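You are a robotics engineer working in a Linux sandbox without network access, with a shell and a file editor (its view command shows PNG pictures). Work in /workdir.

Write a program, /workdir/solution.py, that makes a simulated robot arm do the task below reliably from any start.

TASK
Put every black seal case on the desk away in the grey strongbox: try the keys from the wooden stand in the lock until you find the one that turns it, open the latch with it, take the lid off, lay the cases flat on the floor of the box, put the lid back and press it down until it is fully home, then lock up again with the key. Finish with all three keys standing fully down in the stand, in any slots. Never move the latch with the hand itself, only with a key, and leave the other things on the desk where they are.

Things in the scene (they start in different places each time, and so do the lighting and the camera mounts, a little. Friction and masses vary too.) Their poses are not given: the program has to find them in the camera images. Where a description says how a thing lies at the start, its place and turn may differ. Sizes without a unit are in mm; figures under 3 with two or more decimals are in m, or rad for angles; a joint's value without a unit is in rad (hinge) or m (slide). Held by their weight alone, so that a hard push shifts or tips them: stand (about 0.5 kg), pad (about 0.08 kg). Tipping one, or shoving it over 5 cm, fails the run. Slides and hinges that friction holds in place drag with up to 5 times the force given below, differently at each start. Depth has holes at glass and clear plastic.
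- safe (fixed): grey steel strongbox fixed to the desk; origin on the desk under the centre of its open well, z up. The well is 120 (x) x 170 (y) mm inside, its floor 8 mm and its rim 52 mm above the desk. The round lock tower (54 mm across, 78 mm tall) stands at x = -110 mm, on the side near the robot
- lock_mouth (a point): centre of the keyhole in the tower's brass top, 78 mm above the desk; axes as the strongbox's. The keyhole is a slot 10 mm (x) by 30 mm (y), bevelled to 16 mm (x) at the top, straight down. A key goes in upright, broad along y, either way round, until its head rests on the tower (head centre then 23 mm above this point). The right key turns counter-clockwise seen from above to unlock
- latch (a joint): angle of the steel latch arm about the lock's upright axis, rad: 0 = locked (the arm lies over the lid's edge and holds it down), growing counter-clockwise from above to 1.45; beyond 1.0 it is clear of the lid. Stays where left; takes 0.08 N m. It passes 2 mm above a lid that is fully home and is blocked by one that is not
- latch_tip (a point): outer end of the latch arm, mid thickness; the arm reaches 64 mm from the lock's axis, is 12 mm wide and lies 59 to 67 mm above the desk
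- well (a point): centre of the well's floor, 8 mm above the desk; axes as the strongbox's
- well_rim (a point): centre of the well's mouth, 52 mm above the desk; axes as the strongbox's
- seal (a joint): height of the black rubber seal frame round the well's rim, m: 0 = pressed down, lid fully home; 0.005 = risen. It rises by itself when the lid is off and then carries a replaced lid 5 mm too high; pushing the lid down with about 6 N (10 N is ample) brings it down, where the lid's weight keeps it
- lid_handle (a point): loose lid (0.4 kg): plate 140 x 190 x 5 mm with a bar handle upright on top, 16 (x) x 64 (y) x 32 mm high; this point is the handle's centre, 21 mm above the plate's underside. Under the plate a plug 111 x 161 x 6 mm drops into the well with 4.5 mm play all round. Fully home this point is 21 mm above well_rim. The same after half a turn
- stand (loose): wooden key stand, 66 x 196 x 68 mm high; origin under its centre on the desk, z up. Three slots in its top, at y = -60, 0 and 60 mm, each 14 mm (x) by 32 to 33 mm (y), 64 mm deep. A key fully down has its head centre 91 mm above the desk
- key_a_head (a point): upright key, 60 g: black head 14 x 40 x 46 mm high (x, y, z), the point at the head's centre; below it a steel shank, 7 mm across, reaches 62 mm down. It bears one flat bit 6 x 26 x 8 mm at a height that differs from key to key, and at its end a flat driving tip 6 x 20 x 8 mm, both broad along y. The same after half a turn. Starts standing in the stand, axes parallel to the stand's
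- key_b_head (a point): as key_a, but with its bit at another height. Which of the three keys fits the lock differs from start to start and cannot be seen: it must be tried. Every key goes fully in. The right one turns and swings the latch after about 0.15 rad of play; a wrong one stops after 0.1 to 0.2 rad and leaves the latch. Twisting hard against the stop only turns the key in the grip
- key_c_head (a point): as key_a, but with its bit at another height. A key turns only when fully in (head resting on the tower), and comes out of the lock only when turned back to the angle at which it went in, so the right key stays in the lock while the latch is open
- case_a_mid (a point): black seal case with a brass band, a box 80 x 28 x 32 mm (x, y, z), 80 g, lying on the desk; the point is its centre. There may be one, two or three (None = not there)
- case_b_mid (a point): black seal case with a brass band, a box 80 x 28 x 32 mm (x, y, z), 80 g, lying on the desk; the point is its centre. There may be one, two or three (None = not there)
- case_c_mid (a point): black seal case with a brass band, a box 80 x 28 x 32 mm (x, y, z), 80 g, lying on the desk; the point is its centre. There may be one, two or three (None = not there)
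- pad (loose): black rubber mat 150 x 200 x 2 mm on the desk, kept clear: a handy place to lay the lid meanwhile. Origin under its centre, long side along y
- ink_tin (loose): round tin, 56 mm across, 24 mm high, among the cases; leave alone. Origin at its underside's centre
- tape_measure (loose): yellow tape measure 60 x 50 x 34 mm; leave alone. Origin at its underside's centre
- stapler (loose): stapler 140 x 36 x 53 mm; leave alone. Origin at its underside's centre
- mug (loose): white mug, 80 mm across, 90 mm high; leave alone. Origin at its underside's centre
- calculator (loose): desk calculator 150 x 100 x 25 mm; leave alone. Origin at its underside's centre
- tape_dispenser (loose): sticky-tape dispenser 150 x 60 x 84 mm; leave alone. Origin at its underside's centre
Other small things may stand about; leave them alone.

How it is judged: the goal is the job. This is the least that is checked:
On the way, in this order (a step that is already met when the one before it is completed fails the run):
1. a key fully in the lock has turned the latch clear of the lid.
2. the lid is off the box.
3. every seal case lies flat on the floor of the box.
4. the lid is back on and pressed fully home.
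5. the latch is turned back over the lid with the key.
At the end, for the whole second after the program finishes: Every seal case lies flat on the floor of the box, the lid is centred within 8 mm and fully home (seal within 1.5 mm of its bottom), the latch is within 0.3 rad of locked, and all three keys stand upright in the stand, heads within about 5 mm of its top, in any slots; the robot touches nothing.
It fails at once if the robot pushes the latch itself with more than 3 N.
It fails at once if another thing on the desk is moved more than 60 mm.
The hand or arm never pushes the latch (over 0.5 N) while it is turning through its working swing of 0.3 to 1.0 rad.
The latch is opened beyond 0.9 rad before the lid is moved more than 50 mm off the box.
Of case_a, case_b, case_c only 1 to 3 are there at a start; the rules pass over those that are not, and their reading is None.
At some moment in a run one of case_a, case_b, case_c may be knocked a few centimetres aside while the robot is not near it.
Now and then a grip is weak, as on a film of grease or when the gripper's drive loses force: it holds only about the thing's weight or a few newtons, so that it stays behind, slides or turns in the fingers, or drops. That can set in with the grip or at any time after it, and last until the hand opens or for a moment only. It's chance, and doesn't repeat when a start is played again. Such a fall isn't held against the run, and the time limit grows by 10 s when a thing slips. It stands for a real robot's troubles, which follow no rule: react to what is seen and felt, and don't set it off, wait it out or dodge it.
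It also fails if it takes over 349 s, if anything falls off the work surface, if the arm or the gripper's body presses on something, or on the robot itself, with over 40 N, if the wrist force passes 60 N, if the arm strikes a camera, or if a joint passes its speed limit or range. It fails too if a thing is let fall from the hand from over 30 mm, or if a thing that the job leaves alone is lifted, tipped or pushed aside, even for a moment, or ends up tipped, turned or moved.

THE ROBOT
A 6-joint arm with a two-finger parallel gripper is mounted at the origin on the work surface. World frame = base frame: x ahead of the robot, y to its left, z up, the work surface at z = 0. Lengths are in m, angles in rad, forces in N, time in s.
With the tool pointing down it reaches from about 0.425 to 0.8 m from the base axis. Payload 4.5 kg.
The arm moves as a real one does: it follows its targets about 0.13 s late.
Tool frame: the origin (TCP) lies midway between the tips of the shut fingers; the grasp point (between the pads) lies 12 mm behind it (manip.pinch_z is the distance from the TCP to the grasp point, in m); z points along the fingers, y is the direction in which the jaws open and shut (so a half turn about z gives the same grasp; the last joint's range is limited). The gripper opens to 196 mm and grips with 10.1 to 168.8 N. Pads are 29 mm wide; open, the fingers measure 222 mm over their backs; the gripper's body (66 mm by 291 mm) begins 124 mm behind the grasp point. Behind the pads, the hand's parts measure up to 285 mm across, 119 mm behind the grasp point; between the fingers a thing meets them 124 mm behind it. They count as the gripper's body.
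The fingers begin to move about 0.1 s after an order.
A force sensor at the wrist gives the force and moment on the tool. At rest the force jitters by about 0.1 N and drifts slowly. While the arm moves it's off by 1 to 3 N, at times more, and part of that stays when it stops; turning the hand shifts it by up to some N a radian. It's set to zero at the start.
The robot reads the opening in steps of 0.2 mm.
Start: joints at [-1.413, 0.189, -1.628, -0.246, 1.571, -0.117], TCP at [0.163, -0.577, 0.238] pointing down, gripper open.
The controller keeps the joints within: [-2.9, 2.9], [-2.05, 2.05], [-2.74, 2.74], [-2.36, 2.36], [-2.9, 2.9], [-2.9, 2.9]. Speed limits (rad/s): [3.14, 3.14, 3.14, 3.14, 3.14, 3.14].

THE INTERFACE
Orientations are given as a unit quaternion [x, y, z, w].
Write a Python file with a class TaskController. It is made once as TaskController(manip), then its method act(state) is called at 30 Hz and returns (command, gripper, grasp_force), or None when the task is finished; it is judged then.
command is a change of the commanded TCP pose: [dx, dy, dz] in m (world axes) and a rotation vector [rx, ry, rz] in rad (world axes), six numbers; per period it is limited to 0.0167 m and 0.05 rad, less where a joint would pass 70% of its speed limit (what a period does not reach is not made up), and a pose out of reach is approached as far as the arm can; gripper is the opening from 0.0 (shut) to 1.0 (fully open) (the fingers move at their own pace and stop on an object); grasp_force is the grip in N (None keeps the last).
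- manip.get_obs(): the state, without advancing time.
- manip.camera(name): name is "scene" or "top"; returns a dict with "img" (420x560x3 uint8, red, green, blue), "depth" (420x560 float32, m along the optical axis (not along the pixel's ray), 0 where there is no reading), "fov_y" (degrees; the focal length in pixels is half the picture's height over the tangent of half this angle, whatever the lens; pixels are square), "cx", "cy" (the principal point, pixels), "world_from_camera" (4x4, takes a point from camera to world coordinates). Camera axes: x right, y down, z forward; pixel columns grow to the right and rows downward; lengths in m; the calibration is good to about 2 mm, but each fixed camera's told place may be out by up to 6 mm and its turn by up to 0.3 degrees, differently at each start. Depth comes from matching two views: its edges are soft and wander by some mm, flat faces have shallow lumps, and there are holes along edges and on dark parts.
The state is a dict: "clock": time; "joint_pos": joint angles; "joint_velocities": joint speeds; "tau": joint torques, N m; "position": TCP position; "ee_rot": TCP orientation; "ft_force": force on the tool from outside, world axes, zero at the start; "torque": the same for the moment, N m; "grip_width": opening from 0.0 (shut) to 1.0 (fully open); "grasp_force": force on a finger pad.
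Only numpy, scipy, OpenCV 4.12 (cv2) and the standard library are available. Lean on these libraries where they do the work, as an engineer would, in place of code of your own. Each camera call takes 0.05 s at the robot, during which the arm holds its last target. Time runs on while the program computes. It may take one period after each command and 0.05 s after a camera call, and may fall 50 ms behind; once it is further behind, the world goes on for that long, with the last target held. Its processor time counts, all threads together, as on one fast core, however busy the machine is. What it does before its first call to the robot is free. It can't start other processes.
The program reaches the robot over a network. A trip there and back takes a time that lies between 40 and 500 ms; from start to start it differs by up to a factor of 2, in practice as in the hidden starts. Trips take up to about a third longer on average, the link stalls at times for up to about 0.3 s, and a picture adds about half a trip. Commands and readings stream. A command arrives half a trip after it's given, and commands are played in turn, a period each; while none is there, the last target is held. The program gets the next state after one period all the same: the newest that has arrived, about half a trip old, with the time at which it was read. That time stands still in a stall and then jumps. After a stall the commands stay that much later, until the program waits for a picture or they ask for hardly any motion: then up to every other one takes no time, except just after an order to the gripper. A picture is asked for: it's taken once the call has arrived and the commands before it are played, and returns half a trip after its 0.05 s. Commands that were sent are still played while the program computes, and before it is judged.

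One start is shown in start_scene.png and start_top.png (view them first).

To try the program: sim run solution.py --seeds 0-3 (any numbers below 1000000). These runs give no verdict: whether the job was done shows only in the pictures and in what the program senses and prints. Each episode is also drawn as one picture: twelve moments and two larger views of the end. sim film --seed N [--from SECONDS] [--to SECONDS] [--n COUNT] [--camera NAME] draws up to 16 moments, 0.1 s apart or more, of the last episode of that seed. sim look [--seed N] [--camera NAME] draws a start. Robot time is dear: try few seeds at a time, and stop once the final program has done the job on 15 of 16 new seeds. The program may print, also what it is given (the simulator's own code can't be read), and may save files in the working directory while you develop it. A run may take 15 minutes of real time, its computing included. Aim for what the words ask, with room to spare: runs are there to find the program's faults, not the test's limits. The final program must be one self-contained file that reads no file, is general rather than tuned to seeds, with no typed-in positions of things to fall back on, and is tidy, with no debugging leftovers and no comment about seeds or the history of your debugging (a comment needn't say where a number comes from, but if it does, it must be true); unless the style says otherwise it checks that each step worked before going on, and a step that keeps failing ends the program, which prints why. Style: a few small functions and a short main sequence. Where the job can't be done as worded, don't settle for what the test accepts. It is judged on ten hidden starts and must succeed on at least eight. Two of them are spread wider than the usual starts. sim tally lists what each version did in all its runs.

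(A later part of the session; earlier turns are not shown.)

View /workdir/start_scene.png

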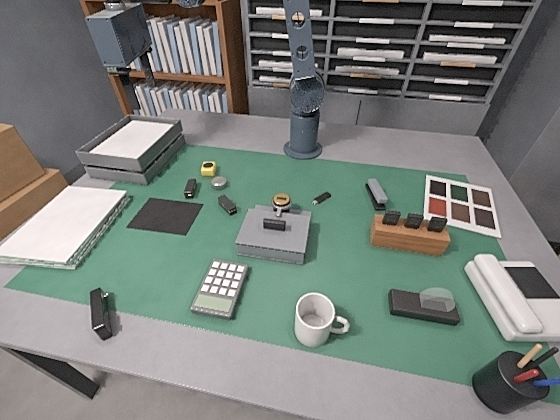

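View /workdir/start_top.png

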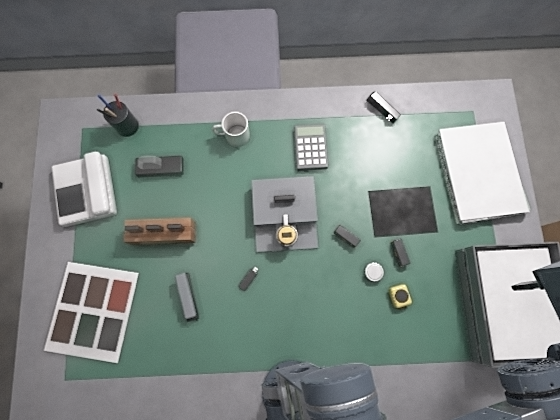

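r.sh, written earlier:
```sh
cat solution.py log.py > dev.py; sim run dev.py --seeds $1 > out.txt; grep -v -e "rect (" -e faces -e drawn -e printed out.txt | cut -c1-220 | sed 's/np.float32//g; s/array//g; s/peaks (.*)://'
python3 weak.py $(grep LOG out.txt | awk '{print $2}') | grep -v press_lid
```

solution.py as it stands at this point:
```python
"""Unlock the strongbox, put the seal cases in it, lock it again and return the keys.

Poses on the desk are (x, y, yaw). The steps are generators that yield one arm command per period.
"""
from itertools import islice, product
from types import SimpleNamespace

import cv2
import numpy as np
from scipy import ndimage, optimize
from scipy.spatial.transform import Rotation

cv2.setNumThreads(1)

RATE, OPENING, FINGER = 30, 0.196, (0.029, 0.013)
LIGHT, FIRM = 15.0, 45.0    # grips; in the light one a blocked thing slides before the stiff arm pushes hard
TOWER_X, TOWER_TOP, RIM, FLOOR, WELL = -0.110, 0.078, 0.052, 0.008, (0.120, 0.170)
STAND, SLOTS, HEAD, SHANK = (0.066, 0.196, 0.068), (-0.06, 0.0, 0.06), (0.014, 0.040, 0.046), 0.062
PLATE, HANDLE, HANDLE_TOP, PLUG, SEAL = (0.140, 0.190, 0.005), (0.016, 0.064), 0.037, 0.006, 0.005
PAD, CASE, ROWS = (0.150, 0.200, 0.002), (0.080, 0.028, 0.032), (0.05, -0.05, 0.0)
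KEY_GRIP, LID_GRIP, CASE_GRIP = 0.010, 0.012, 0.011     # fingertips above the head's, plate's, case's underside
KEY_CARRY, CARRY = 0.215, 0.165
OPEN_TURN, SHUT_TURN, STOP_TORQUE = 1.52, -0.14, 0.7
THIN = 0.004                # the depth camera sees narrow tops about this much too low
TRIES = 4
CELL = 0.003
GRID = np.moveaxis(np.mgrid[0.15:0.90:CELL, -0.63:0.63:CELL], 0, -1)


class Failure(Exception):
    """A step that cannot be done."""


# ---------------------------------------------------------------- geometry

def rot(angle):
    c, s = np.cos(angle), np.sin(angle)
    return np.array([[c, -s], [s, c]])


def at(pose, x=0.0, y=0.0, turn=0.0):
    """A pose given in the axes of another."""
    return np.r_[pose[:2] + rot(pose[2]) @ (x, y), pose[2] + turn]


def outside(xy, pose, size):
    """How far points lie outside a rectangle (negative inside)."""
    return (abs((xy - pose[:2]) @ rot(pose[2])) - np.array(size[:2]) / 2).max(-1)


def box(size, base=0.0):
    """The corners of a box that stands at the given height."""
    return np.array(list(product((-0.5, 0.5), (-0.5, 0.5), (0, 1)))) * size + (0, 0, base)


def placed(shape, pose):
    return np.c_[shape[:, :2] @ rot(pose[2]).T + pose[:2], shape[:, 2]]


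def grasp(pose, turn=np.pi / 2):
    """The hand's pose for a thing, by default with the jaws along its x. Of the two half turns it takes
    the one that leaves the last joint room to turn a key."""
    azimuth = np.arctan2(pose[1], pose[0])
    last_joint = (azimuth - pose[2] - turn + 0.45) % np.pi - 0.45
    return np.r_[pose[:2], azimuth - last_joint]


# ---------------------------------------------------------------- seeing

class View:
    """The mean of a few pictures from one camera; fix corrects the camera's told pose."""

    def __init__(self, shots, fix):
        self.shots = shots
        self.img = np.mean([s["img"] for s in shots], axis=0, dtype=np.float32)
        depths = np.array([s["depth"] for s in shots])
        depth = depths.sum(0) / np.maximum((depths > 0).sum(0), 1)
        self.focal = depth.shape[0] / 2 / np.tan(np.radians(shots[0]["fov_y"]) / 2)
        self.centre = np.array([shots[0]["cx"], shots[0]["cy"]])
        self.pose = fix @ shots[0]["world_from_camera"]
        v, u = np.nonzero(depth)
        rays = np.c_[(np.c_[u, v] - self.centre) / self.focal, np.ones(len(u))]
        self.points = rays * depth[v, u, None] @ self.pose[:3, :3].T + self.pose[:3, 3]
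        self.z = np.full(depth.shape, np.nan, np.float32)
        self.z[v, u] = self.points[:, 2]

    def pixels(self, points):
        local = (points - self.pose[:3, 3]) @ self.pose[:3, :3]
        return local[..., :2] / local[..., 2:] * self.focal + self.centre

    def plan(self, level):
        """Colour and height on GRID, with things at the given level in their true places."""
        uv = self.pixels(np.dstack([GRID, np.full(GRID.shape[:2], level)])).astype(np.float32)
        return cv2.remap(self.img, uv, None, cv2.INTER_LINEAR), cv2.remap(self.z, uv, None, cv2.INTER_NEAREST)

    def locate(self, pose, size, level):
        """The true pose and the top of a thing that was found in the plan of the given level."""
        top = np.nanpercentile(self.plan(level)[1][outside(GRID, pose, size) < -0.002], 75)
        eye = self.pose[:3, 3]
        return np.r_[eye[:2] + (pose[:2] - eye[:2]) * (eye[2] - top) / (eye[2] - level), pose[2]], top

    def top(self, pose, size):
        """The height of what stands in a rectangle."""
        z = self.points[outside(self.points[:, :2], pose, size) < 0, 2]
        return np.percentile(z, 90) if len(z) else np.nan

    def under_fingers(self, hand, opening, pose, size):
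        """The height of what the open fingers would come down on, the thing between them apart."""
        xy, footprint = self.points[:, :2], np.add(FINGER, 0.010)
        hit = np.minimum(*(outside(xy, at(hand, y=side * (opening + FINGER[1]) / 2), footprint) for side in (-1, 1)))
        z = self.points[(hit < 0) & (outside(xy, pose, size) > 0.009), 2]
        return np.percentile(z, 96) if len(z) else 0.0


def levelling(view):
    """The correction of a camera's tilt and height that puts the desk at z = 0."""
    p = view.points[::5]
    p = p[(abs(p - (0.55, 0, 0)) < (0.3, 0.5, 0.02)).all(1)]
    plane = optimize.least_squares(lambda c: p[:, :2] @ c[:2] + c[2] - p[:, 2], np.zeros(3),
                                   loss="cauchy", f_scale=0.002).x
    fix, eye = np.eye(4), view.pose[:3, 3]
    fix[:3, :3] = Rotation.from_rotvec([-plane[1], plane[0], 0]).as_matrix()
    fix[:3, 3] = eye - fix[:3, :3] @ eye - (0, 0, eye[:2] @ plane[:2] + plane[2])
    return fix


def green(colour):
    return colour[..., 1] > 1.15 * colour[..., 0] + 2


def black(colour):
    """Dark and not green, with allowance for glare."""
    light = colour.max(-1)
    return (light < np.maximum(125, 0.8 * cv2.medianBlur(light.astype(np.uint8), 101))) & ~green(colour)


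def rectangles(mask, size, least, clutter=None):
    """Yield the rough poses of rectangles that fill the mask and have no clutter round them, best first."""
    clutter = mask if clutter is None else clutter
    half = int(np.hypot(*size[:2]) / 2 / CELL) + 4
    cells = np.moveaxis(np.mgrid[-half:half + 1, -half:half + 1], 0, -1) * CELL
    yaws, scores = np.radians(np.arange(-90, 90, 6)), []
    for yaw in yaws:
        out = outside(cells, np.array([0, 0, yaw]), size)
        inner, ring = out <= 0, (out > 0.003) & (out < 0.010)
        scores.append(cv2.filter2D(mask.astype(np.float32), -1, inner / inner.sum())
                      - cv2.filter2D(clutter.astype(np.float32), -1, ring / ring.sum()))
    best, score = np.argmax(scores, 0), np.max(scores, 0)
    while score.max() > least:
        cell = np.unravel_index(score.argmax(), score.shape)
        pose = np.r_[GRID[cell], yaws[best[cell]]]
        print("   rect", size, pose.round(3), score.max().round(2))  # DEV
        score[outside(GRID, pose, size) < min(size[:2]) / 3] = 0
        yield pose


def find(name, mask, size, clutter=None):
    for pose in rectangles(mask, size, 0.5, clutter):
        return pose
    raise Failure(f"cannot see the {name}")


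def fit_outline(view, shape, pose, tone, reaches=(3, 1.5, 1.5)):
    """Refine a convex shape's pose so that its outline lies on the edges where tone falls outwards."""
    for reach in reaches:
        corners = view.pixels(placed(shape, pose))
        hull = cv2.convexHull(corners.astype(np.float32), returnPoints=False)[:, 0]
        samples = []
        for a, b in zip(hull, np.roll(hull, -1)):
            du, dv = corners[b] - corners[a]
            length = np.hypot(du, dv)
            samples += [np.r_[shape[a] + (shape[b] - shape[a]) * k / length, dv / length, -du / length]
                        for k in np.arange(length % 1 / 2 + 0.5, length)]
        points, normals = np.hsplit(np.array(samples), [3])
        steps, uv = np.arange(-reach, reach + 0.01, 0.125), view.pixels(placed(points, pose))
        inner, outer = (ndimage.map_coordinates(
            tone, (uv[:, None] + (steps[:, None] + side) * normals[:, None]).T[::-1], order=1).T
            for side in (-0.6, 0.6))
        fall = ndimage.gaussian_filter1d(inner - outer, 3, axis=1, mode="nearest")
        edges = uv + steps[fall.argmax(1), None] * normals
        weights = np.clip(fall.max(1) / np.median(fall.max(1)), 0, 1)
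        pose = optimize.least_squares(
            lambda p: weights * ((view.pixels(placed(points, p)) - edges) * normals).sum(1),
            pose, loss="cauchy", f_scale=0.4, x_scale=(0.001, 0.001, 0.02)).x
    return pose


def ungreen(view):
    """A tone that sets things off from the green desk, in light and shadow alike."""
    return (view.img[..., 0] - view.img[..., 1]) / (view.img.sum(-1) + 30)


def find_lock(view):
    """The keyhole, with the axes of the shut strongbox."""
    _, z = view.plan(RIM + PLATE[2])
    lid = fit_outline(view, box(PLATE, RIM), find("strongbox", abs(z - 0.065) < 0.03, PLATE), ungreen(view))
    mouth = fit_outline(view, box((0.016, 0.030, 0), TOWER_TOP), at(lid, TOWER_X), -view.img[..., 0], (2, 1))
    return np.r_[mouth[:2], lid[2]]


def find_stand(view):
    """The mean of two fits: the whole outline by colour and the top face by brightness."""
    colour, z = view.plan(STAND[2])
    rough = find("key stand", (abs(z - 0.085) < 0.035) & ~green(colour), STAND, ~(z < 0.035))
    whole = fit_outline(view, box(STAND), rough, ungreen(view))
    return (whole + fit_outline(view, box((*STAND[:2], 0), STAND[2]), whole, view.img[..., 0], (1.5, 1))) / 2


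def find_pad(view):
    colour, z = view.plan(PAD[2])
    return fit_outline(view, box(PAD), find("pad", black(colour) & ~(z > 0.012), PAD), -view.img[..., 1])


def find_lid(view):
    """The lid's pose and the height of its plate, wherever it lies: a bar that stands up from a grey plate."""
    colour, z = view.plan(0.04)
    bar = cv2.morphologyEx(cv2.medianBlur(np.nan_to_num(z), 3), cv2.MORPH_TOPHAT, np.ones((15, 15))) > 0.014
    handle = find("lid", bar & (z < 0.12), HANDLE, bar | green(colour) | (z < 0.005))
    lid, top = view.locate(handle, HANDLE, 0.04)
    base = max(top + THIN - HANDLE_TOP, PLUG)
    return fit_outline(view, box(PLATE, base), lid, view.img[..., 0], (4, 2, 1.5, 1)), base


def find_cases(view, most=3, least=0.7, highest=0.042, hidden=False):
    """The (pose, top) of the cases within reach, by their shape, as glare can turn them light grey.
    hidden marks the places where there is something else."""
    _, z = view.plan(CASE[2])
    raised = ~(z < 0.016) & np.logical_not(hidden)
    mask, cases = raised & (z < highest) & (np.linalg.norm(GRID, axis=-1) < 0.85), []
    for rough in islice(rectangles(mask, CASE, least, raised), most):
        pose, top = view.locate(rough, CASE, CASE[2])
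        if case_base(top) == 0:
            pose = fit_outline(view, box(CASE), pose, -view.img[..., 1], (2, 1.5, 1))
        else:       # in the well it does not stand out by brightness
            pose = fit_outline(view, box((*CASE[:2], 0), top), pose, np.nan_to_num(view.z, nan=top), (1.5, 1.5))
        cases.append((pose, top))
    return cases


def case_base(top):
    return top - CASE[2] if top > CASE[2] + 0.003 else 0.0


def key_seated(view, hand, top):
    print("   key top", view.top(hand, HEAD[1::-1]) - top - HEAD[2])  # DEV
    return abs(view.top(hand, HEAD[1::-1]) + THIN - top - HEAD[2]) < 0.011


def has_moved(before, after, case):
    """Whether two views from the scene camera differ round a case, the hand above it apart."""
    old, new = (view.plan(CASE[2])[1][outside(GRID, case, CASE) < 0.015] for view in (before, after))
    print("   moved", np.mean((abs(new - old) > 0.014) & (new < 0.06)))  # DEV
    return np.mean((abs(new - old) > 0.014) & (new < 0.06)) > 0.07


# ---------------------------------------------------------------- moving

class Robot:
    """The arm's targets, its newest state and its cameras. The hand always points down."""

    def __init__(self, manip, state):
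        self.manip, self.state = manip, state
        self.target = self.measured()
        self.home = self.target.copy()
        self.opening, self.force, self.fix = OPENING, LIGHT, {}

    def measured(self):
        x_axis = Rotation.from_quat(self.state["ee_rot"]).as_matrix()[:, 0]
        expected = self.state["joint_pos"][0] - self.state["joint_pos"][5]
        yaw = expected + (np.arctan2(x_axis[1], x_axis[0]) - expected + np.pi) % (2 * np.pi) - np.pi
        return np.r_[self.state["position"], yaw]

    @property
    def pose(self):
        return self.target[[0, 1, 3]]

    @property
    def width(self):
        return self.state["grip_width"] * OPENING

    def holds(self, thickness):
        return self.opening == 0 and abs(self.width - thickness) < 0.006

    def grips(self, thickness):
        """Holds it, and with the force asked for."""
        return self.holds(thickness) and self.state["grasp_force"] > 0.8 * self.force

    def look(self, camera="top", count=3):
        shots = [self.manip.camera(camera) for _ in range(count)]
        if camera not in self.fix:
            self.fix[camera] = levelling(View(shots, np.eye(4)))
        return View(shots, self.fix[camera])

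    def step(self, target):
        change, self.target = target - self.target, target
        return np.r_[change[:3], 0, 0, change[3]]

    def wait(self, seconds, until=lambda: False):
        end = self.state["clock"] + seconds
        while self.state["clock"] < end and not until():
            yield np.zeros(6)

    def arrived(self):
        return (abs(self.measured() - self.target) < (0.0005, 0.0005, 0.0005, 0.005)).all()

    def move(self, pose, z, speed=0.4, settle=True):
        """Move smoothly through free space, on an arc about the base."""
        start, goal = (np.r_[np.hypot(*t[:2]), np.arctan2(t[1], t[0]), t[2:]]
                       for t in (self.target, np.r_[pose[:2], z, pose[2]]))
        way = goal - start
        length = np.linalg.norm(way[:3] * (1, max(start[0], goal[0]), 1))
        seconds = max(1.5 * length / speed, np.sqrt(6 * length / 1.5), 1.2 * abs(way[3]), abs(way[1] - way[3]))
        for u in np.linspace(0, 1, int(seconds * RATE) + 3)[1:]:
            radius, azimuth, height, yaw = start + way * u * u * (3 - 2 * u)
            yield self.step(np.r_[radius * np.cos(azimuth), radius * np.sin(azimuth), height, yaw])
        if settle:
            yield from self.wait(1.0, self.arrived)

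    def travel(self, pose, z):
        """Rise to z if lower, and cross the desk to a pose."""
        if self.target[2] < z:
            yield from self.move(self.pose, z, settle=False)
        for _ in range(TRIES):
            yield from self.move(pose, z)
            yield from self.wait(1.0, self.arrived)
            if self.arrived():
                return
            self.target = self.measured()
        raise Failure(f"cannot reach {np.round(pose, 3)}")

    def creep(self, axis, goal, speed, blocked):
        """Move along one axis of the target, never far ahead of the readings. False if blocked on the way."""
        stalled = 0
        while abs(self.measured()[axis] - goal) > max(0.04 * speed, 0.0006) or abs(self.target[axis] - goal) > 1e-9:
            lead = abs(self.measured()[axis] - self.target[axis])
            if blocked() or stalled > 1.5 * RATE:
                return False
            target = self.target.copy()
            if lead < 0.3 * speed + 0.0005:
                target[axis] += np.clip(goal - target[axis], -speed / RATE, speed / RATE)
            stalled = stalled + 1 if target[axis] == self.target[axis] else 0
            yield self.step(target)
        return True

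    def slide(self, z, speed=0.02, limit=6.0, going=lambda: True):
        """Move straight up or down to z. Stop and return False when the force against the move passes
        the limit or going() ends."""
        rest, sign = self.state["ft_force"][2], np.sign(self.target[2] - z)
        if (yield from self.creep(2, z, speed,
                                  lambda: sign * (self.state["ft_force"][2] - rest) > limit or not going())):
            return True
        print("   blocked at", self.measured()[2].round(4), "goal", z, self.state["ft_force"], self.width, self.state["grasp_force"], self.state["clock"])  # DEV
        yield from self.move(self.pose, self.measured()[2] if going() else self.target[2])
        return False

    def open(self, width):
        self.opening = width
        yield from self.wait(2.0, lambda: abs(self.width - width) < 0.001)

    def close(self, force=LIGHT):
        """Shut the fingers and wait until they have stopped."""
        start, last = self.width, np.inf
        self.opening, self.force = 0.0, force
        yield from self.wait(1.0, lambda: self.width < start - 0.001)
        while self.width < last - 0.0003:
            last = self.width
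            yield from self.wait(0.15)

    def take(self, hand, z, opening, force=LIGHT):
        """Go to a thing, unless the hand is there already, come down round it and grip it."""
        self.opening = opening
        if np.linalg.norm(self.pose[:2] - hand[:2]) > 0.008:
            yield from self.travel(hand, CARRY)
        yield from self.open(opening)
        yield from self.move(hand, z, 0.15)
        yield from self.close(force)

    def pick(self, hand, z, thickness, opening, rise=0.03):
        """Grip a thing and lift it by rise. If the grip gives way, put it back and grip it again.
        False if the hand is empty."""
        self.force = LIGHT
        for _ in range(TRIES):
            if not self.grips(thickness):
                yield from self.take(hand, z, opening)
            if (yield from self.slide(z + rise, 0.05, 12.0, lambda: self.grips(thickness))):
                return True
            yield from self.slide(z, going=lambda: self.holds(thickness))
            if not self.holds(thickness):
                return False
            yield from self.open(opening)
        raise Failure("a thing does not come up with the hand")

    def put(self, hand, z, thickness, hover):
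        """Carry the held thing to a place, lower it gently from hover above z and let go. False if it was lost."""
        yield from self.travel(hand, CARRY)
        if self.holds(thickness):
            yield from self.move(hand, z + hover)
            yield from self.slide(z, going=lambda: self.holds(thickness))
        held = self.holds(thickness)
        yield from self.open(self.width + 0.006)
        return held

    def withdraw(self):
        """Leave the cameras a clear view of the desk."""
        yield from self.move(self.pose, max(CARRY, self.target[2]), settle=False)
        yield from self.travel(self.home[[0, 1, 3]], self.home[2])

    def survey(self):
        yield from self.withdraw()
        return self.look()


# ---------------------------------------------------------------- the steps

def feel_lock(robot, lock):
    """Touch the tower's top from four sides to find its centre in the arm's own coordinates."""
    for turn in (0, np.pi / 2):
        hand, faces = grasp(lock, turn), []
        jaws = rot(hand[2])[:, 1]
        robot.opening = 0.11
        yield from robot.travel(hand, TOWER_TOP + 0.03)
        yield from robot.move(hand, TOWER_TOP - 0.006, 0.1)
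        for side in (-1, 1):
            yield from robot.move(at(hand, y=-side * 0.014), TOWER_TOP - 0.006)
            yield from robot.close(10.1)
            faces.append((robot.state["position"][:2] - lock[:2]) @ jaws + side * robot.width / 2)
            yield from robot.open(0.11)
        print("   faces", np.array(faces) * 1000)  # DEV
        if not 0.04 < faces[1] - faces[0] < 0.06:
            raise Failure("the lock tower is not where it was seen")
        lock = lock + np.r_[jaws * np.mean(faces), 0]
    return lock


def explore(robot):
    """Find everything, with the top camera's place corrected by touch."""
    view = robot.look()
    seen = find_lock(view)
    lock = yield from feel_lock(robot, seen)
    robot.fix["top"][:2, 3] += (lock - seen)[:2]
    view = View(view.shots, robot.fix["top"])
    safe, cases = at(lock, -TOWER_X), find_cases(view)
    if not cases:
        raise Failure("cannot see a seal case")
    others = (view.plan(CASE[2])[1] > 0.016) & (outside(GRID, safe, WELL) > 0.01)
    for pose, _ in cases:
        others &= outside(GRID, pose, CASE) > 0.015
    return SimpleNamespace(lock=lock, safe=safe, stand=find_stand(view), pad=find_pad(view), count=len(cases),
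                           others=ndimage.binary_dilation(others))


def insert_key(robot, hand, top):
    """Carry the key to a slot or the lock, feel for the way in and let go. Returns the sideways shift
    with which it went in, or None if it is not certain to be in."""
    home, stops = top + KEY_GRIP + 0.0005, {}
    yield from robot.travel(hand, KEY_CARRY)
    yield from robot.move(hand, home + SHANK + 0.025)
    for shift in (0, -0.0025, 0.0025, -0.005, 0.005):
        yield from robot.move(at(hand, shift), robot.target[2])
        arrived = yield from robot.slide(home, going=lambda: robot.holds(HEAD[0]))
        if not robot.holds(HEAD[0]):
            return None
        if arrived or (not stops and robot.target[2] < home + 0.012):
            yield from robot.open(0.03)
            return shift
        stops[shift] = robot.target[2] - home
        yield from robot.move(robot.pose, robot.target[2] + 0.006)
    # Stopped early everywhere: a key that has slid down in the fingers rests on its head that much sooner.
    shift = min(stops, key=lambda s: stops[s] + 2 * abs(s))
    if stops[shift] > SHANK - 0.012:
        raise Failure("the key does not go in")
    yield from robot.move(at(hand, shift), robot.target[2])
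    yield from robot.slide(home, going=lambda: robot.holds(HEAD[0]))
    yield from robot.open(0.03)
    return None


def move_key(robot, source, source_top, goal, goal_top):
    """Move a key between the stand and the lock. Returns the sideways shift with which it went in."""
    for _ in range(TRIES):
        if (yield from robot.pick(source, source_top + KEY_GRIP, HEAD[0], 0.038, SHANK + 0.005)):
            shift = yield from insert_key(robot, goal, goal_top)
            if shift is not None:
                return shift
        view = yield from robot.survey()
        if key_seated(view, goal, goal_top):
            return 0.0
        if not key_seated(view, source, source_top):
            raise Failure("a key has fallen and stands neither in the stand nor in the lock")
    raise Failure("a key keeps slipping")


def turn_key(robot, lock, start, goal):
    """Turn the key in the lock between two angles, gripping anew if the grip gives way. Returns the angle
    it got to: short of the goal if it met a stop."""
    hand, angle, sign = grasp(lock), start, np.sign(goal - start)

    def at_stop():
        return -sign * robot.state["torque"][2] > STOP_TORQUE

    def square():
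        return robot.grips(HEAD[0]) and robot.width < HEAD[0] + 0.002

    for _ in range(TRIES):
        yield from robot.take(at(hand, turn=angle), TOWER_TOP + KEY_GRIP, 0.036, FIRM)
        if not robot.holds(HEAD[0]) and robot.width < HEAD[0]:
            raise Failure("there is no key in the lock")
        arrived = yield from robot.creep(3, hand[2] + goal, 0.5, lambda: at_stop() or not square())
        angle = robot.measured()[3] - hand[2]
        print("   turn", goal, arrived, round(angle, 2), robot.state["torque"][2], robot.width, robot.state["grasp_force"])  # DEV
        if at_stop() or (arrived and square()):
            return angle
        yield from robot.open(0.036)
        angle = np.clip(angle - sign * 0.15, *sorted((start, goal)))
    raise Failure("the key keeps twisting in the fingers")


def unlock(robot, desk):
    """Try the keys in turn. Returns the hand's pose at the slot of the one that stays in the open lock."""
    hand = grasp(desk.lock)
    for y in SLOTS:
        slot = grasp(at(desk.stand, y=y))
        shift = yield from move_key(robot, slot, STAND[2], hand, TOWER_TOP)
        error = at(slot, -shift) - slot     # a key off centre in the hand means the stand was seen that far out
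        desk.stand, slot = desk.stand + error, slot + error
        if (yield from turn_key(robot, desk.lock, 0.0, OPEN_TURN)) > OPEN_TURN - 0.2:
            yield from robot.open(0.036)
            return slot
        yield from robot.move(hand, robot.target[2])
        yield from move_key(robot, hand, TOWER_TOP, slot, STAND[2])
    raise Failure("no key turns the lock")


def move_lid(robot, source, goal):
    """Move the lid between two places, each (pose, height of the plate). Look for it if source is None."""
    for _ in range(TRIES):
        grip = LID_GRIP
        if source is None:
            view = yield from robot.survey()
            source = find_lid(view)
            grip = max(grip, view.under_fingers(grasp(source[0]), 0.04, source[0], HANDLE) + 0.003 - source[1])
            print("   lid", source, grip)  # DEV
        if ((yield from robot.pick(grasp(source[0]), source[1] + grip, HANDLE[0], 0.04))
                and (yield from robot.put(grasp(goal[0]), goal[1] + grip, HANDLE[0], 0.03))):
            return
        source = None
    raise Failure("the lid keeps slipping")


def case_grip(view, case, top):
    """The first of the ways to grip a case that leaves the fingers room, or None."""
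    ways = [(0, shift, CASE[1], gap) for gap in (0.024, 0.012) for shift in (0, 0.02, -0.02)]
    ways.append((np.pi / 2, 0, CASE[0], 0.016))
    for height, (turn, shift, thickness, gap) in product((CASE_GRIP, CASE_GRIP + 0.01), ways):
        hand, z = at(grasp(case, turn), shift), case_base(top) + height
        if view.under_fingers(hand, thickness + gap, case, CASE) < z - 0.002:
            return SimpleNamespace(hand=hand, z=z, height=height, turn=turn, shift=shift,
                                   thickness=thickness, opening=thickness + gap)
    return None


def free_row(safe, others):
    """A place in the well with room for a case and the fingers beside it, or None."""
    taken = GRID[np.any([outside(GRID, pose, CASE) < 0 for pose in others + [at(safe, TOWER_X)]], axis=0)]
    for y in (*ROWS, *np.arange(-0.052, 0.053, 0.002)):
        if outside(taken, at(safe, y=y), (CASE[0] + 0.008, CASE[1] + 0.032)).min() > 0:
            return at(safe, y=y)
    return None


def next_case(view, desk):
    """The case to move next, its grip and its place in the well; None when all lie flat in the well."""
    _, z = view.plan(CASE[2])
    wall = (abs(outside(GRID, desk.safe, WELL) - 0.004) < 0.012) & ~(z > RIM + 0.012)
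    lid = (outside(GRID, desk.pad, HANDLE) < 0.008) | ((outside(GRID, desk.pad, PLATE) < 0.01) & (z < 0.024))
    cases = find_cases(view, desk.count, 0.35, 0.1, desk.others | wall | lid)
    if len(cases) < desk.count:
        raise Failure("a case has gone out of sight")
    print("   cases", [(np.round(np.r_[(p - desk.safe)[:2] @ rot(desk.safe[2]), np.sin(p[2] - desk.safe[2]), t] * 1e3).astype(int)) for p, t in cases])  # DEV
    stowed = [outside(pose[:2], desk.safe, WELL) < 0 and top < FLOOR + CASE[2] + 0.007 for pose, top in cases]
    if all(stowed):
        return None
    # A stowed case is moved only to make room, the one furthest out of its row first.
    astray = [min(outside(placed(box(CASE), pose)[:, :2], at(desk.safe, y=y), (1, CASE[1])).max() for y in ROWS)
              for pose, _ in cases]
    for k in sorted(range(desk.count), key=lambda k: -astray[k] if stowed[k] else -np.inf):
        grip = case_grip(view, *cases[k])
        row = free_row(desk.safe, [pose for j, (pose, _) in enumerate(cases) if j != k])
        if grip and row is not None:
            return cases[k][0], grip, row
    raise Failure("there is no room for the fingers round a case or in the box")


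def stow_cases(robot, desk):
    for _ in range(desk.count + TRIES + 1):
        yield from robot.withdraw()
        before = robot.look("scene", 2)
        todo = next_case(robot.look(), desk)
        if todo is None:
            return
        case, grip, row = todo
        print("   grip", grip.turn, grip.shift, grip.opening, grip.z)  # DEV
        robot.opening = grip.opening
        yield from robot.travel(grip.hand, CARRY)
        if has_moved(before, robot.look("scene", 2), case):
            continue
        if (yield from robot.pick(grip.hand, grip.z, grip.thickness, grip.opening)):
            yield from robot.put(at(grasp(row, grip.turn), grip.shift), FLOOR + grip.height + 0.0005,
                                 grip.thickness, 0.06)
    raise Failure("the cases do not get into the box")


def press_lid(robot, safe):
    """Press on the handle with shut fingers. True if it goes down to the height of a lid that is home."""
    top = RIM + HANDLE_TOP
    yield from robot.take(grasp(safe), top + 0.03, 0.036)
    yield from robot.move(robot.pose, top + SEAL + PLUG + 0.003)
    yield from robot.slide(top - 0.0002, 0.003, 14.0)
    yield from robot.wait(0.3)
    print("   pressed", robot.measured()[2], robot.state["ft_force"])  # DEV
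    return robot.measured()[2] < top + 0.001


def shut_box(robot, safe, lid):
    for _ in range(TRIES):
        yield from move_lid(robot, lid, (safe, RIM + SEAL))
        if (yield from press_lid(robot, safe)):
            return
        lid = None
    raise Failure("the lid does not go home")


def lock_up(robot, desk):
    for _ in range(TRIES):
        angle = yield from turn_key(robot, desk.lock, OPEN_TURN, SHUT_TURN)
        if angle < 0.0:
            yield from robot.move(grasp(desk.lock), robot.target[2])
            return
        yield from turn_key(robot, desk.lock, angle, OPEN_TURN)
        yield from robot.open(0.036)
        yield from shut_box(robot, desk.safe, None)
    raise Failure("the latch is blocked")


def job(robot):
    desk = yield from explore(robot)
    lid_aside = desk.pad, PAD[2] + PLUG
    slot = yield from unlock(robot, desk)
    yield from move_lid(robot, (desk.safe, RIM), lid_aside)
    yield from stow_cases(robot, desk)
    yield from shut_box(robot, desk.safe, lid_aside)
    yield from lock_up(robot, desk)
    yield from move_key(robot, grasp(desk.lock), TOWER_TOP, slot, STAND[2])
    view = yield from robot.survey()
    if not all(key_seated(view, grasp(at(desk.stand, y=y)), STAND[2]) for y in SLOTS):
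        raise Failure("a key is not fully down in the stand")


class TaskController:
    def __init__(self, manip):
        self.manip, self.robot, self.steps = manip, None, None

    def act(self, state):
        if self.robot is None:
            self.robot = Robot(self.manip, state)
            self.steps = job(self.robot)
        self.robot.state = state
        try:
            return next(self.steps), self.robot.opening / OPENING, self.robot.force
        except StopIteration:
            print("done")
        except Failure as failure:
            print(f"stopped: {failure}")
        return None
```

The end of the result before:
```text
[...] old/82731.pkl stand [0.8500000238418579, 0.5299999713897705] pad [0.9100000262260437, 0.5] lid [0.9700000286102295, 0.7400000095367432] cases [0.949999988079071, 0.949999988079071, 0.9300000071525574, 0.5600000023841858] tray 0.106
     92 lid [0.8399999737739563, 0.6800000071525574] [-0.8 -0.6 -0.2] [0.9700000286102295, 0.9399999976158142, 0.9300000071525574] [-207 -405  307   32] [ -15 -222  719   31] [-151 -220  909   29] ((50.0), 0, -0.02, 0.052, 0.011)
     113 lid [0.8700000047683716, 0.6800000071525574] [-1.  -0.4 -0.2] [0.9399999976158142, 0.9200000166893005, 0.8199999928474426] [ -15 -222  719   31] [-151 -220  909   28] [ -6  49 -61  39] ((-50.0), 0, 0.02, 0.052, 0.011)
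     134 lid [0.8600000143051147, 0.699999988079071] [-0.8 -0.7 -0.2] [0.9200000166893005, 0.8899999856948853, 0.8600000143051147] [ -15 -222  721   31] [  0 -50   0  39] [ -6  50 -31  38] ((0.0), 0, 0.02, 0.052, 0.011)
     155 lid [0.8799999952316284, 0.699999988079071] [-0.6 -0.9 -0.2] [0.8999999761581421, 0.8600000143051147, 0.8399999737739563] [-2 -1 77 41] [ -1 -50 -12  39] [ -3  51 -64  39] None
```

```bash
cd /workdir; python3 - <<'E'
s=open('solution.py').read()
def rep(a,b):
    global s
    assert s.count(a)==1,a
    s=s.replace(a,b)
rep("least=0.7,","least=0.73,")
rep('''def find_lid(view):''','''def walls(z, safe):
    """Where a plan shows the bare walls of the well."""
    return (abs(outside(GRID, safe, WELL) - 0.004) < 0.012) & ~(z > RIM + 0.012)


def find_lid(view, safe):''')
rep("bar & (z < 0.12), HANDLE","bar & (z < 0.12) & ~walls(z, safe), HANDLE")
rep("    wall = (abs(outside(GRID, desk.safe, WELL) - 0.004) < 0.012) & ~(z > RIM + 0.012)\n","")
rep("desk.others | wall | lid","desk.others | walls(z, desk.safe) | lid")
rep("def move_lid(robot, source, goal):","def move_lid(robot, safe, source, goal):")
rep("source = find_lid(view)","source = find_lid(view, safe)")
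rep("move_lid(robot, lid, (safe","move_lid(robot, safe, lid, (safe")
rep("move_lid(robot, (desk.safe, RIM)","move_lid(robot, desk.safe, (desk.safe, RIM)")
open('solution.py','w').write(s)
E
cat > inj.py <<'E'

_TC2 = TaskController
class TaskController(_TC2):
    rng = np.random.default_rng(); plan = None; n = 0
    def act(s, st):
        r = super().act(st)
        if r is None: return r
        if s.plan is None:
            s.plan = {'move_lid/put': -s.rng.uniform(0, .3), 'stow_cases/put': -s.rng.uniform(0, .25), 'shut_box/move_lid/put': -s.rng.uniform(0, .25)}
        tag = s.log[-1]['tag']
        for k, y in list(s.plan.items()):
            if tag.startswith(k) and st['position'][2] > .15 and abs(st['position'][1] - y) < .015:
                del s.plan[k]; s.n = 8; print('   INJECT', k, st['position'].round(3), st['clock'])
        if s.n: s.n -= 1; return r[0], st['grip_width'] + .03, r[2]
        return r
E
sed 's/log.py >/log.py inj.py >/' r.sh > ri.sh; mv logs/* old; bash ri.sh 12,13,4,5 || true; python3 - <<'E'
import pickle,glob,numpy as np
for f in glob.glob('/workdir/old/*.pkl'):
    log=pickle.load(open(f,'rb'))[0]; q=np.array([l['joint_pos'] for l in log]); p=np.array([l['position'] for l in log]); i=q[:,2].argmax(); j=q[:,2].argmin()
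    print(np.hypot(*p[i,:2]).round(3),p[i,2].round(3),q[i,2].round(2),'|',np.hypot(*p[j,:2]).round(3),p[j,2].round(3),q[j,2].round(2),q[:,5].min().round(2),q[:,5].max().round(2))
E
```

```text
seed 12: stopped at 190.01 s: the program stopped with an error, or used up its computing time (190.01 s, 4.11 s of it while the program computed)
   {'wrist_N': 28.4, 'joint_speed': 0.46}
    Traceback (most recent call last):
      File "/workdir/dev.py", line 710, in act
        r = super().act(st)
      File "/workdir/dev.py", line 703, in act
        print('LOG', k); pickle.dump((s.log, s.pics, s.robot.fix), open('/workdir/logs/%d.pkl' % k, 'wb'))
                         ~~~~~~~~~~~^^^^^^^^^^^^^^^^^^^^^^^^^^^^^^^^^^^^^^^^^^^^^^^^^^^^^^^^^^^^^^^^^^^^^^
    OSError: [Errno 27] File too large
    0.0 explore
    16.8 unlock
       turn 1.52 False -0.0 0.0014400047690670327 0.013926473282442746 8.08273047208786
       turn 1.52 True 1.51 -0.3369033487211652 0.01374792875318066 45.042078495025635
    37.5 move_lid
    48.6 stow_cases
       cases [([ -63, -268,  713,   31]), ([-202, -421, -968,   30]), ([ 146, -342, -767,   30])]
       grip 0 0 0.052000000000000005 0.011
       moved 0.0
       INJECT stow_cases/put [ 0.45  -0.209  0.15 ] 61.5417
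       cases [([ -34, -221,  668,   31]), ([-202, -421, -968,   30]), ([ 146, -342, -767,   30])]
       grip 0 0 0.052000000000000005 0.011
       moved 0.0
       cases [([-202, -421, -967,   30]), ([ 146, -342, -767,   30]), ([ -4,  48, -36,  39])]
       grip 0 0 0.052000000000000005 0.011
       moved 0.0
       cases [([ -1, -53,  14,  38]), ([ 146, -342, -766,   30]), ([ -3,  47, -31,  39])]
       grip 1.5707963267948966 0 0.096 0.011
       moved 0.0
       cases [([ -1, -53,  13,  38]), ([ -2,  -1, 130,  38]), ([-2, 48, 37, 39])]
    130.6 shut_box
       INJECT shut_box/move_lid/put [ 0.655 -0.113  0.165] 139.7917
       lid (([ 0.60040263, -0.00809078, -0.02372909]), (0.05820314)) 0.013588309852550481
       pressed 0.08927350213394883 [-5.41381292  0.60266417  7.3503773 ]
    164.7 lock_up
       turn -0.14 True -0.13 0.3810646509864205 0.01374792875318066 45.112497210502625
    173.4 move_key
    183.3 survey
       key top -0.00556495395514979
       key top -0.005613501040784896
       key top -0.003635129555030661
    done
    189.3
    LOG 70366
seed 13: ran (151.76 s, 3.27 s of it while the program computed)
   {'wrist_N': 30.31, 'joint_speed': 0.41}
    0.0 explore
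    16.4 unlock
       blocked at 0.0783 goal 0.14500000000000002 [ 0.13257324 -0.13960046  0.36143993] 0.013926473282442746 5.050567835569382 21.4917
       turn 1.52 True 1.51 -0.2123667519039547 0.01374792875318066 45.023560523986816
    38.4 move_lid
       blocked at 0.0898 goal 0.094 [1.05822681 0.81765246 1.11812912] 0.00821304834605598 0.0 43.8917
       blocked at 0.0943 goal 0.064 [0.31757926 0.33206077 0.02064657] 0.0005356335877862595 0.0 44.0583
       lid (([ 0.58001385,  0.03888821, -0.11826805]), (0.05152125)) 0.014038310183040872
       INJECT move_lid/put [ 0.572 -0.222  0.166] 57.45
       lid (([ 0.59330509, -0.22764862,  0.57692834]), (0.009490177)) 0.012
       blocked at 0.0217 goal 0.02 [-7.91032517  4.84510951 12.20062351] 0.015890463104325698 14.979511499404907 73.0
    73.9 stow_cases
       cases [([-137, -424, -479,   31])]
       grip 0 0 0.052000000000000005 0.011
       moved 0.0
       INJECT stow_cases/put [ 0.58  -0.028  0.165] 86.675
       cases [([-13, -14, 223,  40])]
    91.9 shut_box
       INJECT shut_box/move_lid/put [ 0.58  -0.185  0.165] 100.0417
       lid (([ 0.58967748, -0.08392329,  0.01092588]), (0.054481603)) 0.012
       blocked at 0.0702 goal 0.06899999999999999 [-7.42985059  2.39618608 10.6590617 ] 0.015890463104325698 15.013430714607239 117.35
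       pressed 0.08927629587539672 [-5.12309474  0.54869254  7.00280056]
    125.4 lock_up
       turn -0.14 True -0.12 0.2645443260993544 0.01374792875318066 45.000489950180054
    133.9 move_key
    143.6 survey
       key top -0.0030606770056137156
       key top -0.0042643887422799814
       key top -0.0020821021003261525
    done
    149.6
    LOG 85065
seed 4: ran (175.98 s, 3.65 s of it while the program computed)
   {'wrist_N': 28.93, 'joint_speed': 0.46}
    0.0 explore
    16.1 unlock
       turn 1.52 True 1.51 -0.3732038000586009 0.01374792875318066 45.032238364219666
    35.3 move_lid
       INJECT move_lid/put [ 0.59  -0.003  0.166] 41.85
       lid (([ 0.61648287, -0.07709686, -0.10730616]), (0.06016142)) 0.012059260711250727
       blocked at 0.022 goal 0.020059260711250727 [-13.35897162   6.94682466  13.02126633] 0.015890463104325698 14.99838262796402 58.225
    59.0 stow_cases
       cases [([ -48, -318,  795,   30]), ([  -6, -437, -526,   31])]
       grip 0 0 0.052000000000000005 0.011
       moved 0.0
       INJECT stow_cases/put [ 0.533 -0.19   0.165] 72.125
       cases [([  -7, -436, -518,   32]), ([ -14, -172,  196,   27])]
       grip 0 0 0.052000000000000005 0.011
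       moved 0.0
       cases [([ -1,  46, -34,  40]), ([ -14, -172,  194,   27])]
       grip 0 0 0.052000000000000005 0.011
       moved 0.0
       cases [([ 0, 46, 32, 39]), ([   2,  -51, -120,   35])]
    116.1 shut_box
       INJECT shut_box/move_lid/put [ 0.637 -0.196  0.165] 124.6
       lid (([ 0.61020893, -0.05701273, -0.13342122]), (0.060342506)) 0.01623029022820388
       blocked at 0.0752 goal 0.07323029022820388 [-5.77410902  0.58902856  5.40934723] 0.015890463104325698 15.009935349225998 140.6333
       pressed 0.08931598685160237 [-5.87669829  0.92818354  7.48189121]
    149.2 lock_up
       turn -0.14 False 1.52 -0.20422258338093463 0.014105017811704833 10.616833716630936
       turn -0.14 True -0.12 0.3961446500799069 0.01374792875318066 45.07800221443176
    158.8 move_key
    168.3 survey
       key top -0.0077317657204533236
       key top -0.003963050169563817
       key top -0.004405433370769124
    done
    173.9
    LOG 51834
seed 5: stopped at 205.99 s: the program stopped with an error, or used up its computing time (205.99 s, 4.06 s of it while the program computed)
   {'wrist_N': 29.63, 'joint_speed': 0.47}
    Traceback (most recent call last):
      File "/workdir/dev.py", line 710, in act
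        r = super().act(st)
      File "/workdir/dev.py", line 703, in act
        print('LOG', k); pickle.dump((s.log, s.pics, s.robot.fix), open('/workdir/logs/%d.pkl' % k, 'wb'))
                         ~~~~~~~~~~~^^^^^^^^^^^^^^^^^^^^^^^^^^^^^^^^^^^^^^^^^^^^^^^^^^^^^^^^^^^^^^^^^^^^^^
    OSError: [Errno 27] File too large
    0.0 explore
    17.0 unlock
       turn 1.52 False 0.31 -0.2567440331549089 0.013926473282442746 33.03450286388397
       turn 1.52 False 0.16 -0.014360020016679758 0.013926473282442746 14.173340052366257
       turn 1.52 False 0.01 0.12913277264869785 0.013926473282442746 26.5885528922081
       turn 1.52 True 1.5 -0.19431733726146702 0.01374792875318066 44.92767333984375
    42.0 move_lid
       INJECT move_lid/put [ 0.578 -0.023  0.165] 48.6333
       lid (([ 0.55590131, -0.15532028, -0.11071709]), (0.008214895)) 0.012
       blocked at 0.0208 goal 0.050214894 [-0.01289195  0.17243076 -5.2663257 ] 0.015890463104325698 14.982609897851944 59.5667
    67.3 stow_cases
       cases [([-160, -516, -715,   32]), ([-148, -329,  983,   29]), ([  30, -430,  240,   31])]
       grip 0 0 0.052000000000000005 0.011
       moved 0.0
       INJECT stow_cases/put [ 0.578 -0.112  0.166] 80.275
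       cases [([-148, -329,  980,   29]), ([  30, -430,  243,   30]), ([ -5, -19, -56,  36])]
       grip 0 0 0.052000000000000005 0.011
       moved 0.0
       cases [([  30, -430,  236,   31]), ([-2, 49, 74, 38]), ([ -5, -19, -33,  36])]
       grip 0 0 0.052000000000000005 0.015059471
       moved 0.0
       cases [([  30, -430,  238,   29]), ([-1, 49, 13, 37]), ([  -2,  -49, -120,   36])]
       grip 0 0 0.052000000000000005 0.011
       moved 0.0
       cases [([ 0, 48, 40, 36]), ([-2, -1, 10, 39]), ([ -2, -48, -47,  36])]
    147.6 shut_box
       INJECT shut_box/move_lid/put [ 0.578 -0.025  0.165] 156.4417
       lid (([ 0.57634074,  0.03959842, -0.1081793 ]), (0.051999487)) 0.012
       pressed 0.08920627247978513 [-7.29407707  0.24038322 10.99925121]
    181.2 lock_up
       turn -0.14 True -0.12 0.25698812460520604 0.01374792875318066 44.93772625923157
    189.9 move_key
    199.5 survey
       key top -0.003925083340493338
       key top -0.00775184429381949
       key top -0.0027513633297677614
    done
    205.3
    LOG 60731
4 run
0.642 0.215 -1.54 | 0.441 0.072 -2.43 -0.12 1.56
0.6 0.238 -1.63 | 0.439 0.072 -2.44 -0.12 2.31
0.654 0.238 -1.44 | 0.456 0.072 -2.39 -0.13 2.3
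0.66 0.238 -1.42 | 0.459 0.072 -2.38 -0.2 1.79
0.68 0.238 -1.34 | 0.451 0.073 -2.4 -0.13 1.61
0.6 0.238 -1.63 | 0.444 0.073 -2.42 -0.36 1.75
0.68 0.238 -1.34 | 0.45 0.072 -2.41 -0.12 1.92
0.672 0.238 -1.38 | 0.439 0.072 -2.44 -0.27 2.35
0.673 0.238 -1.37 | 0.462 0.011 -2.45 -0.55 2.54
0.716 0.238 -1.19 | 0.443 0.011 -2.51 -0.12 2.5
0.667 0.238 -1.39 | 0.464 0.011 -2.44 -0.13 2.23
0.706 0.215 -1.29 | 0.439 0.011 -2.52 -0.27 1.68
0.704 0.238 -1.24 | 0.462 0.072 -2.37 -0.12 1.91
0.714 0.237 -1.2 | 0.459 0.073 -2.38 -0.12 1.84
0.719 0.238 -1.18 | 0.418 0.011 -2.58 -0.39 2.39
0.709 0.238 -1.22 | 0.447 0.072 -2.42 -0.12 1.98
0.696 0.238 -1.28 | 0.456 0.073 -2.39 -0.26 1.81
Traceback (most recent call last):
  File "/workdir/weak.py", line 3, in <module>
    log,pics,fix=pickle.load(open(f'logs/{k}.pkl','rb'))
                             ~~~~^^^^^^^^^^^^^^^^^^^^^^
FileNotFoundError: [Errno 2] No such file or directory: 'logs/k);.pkl'
```

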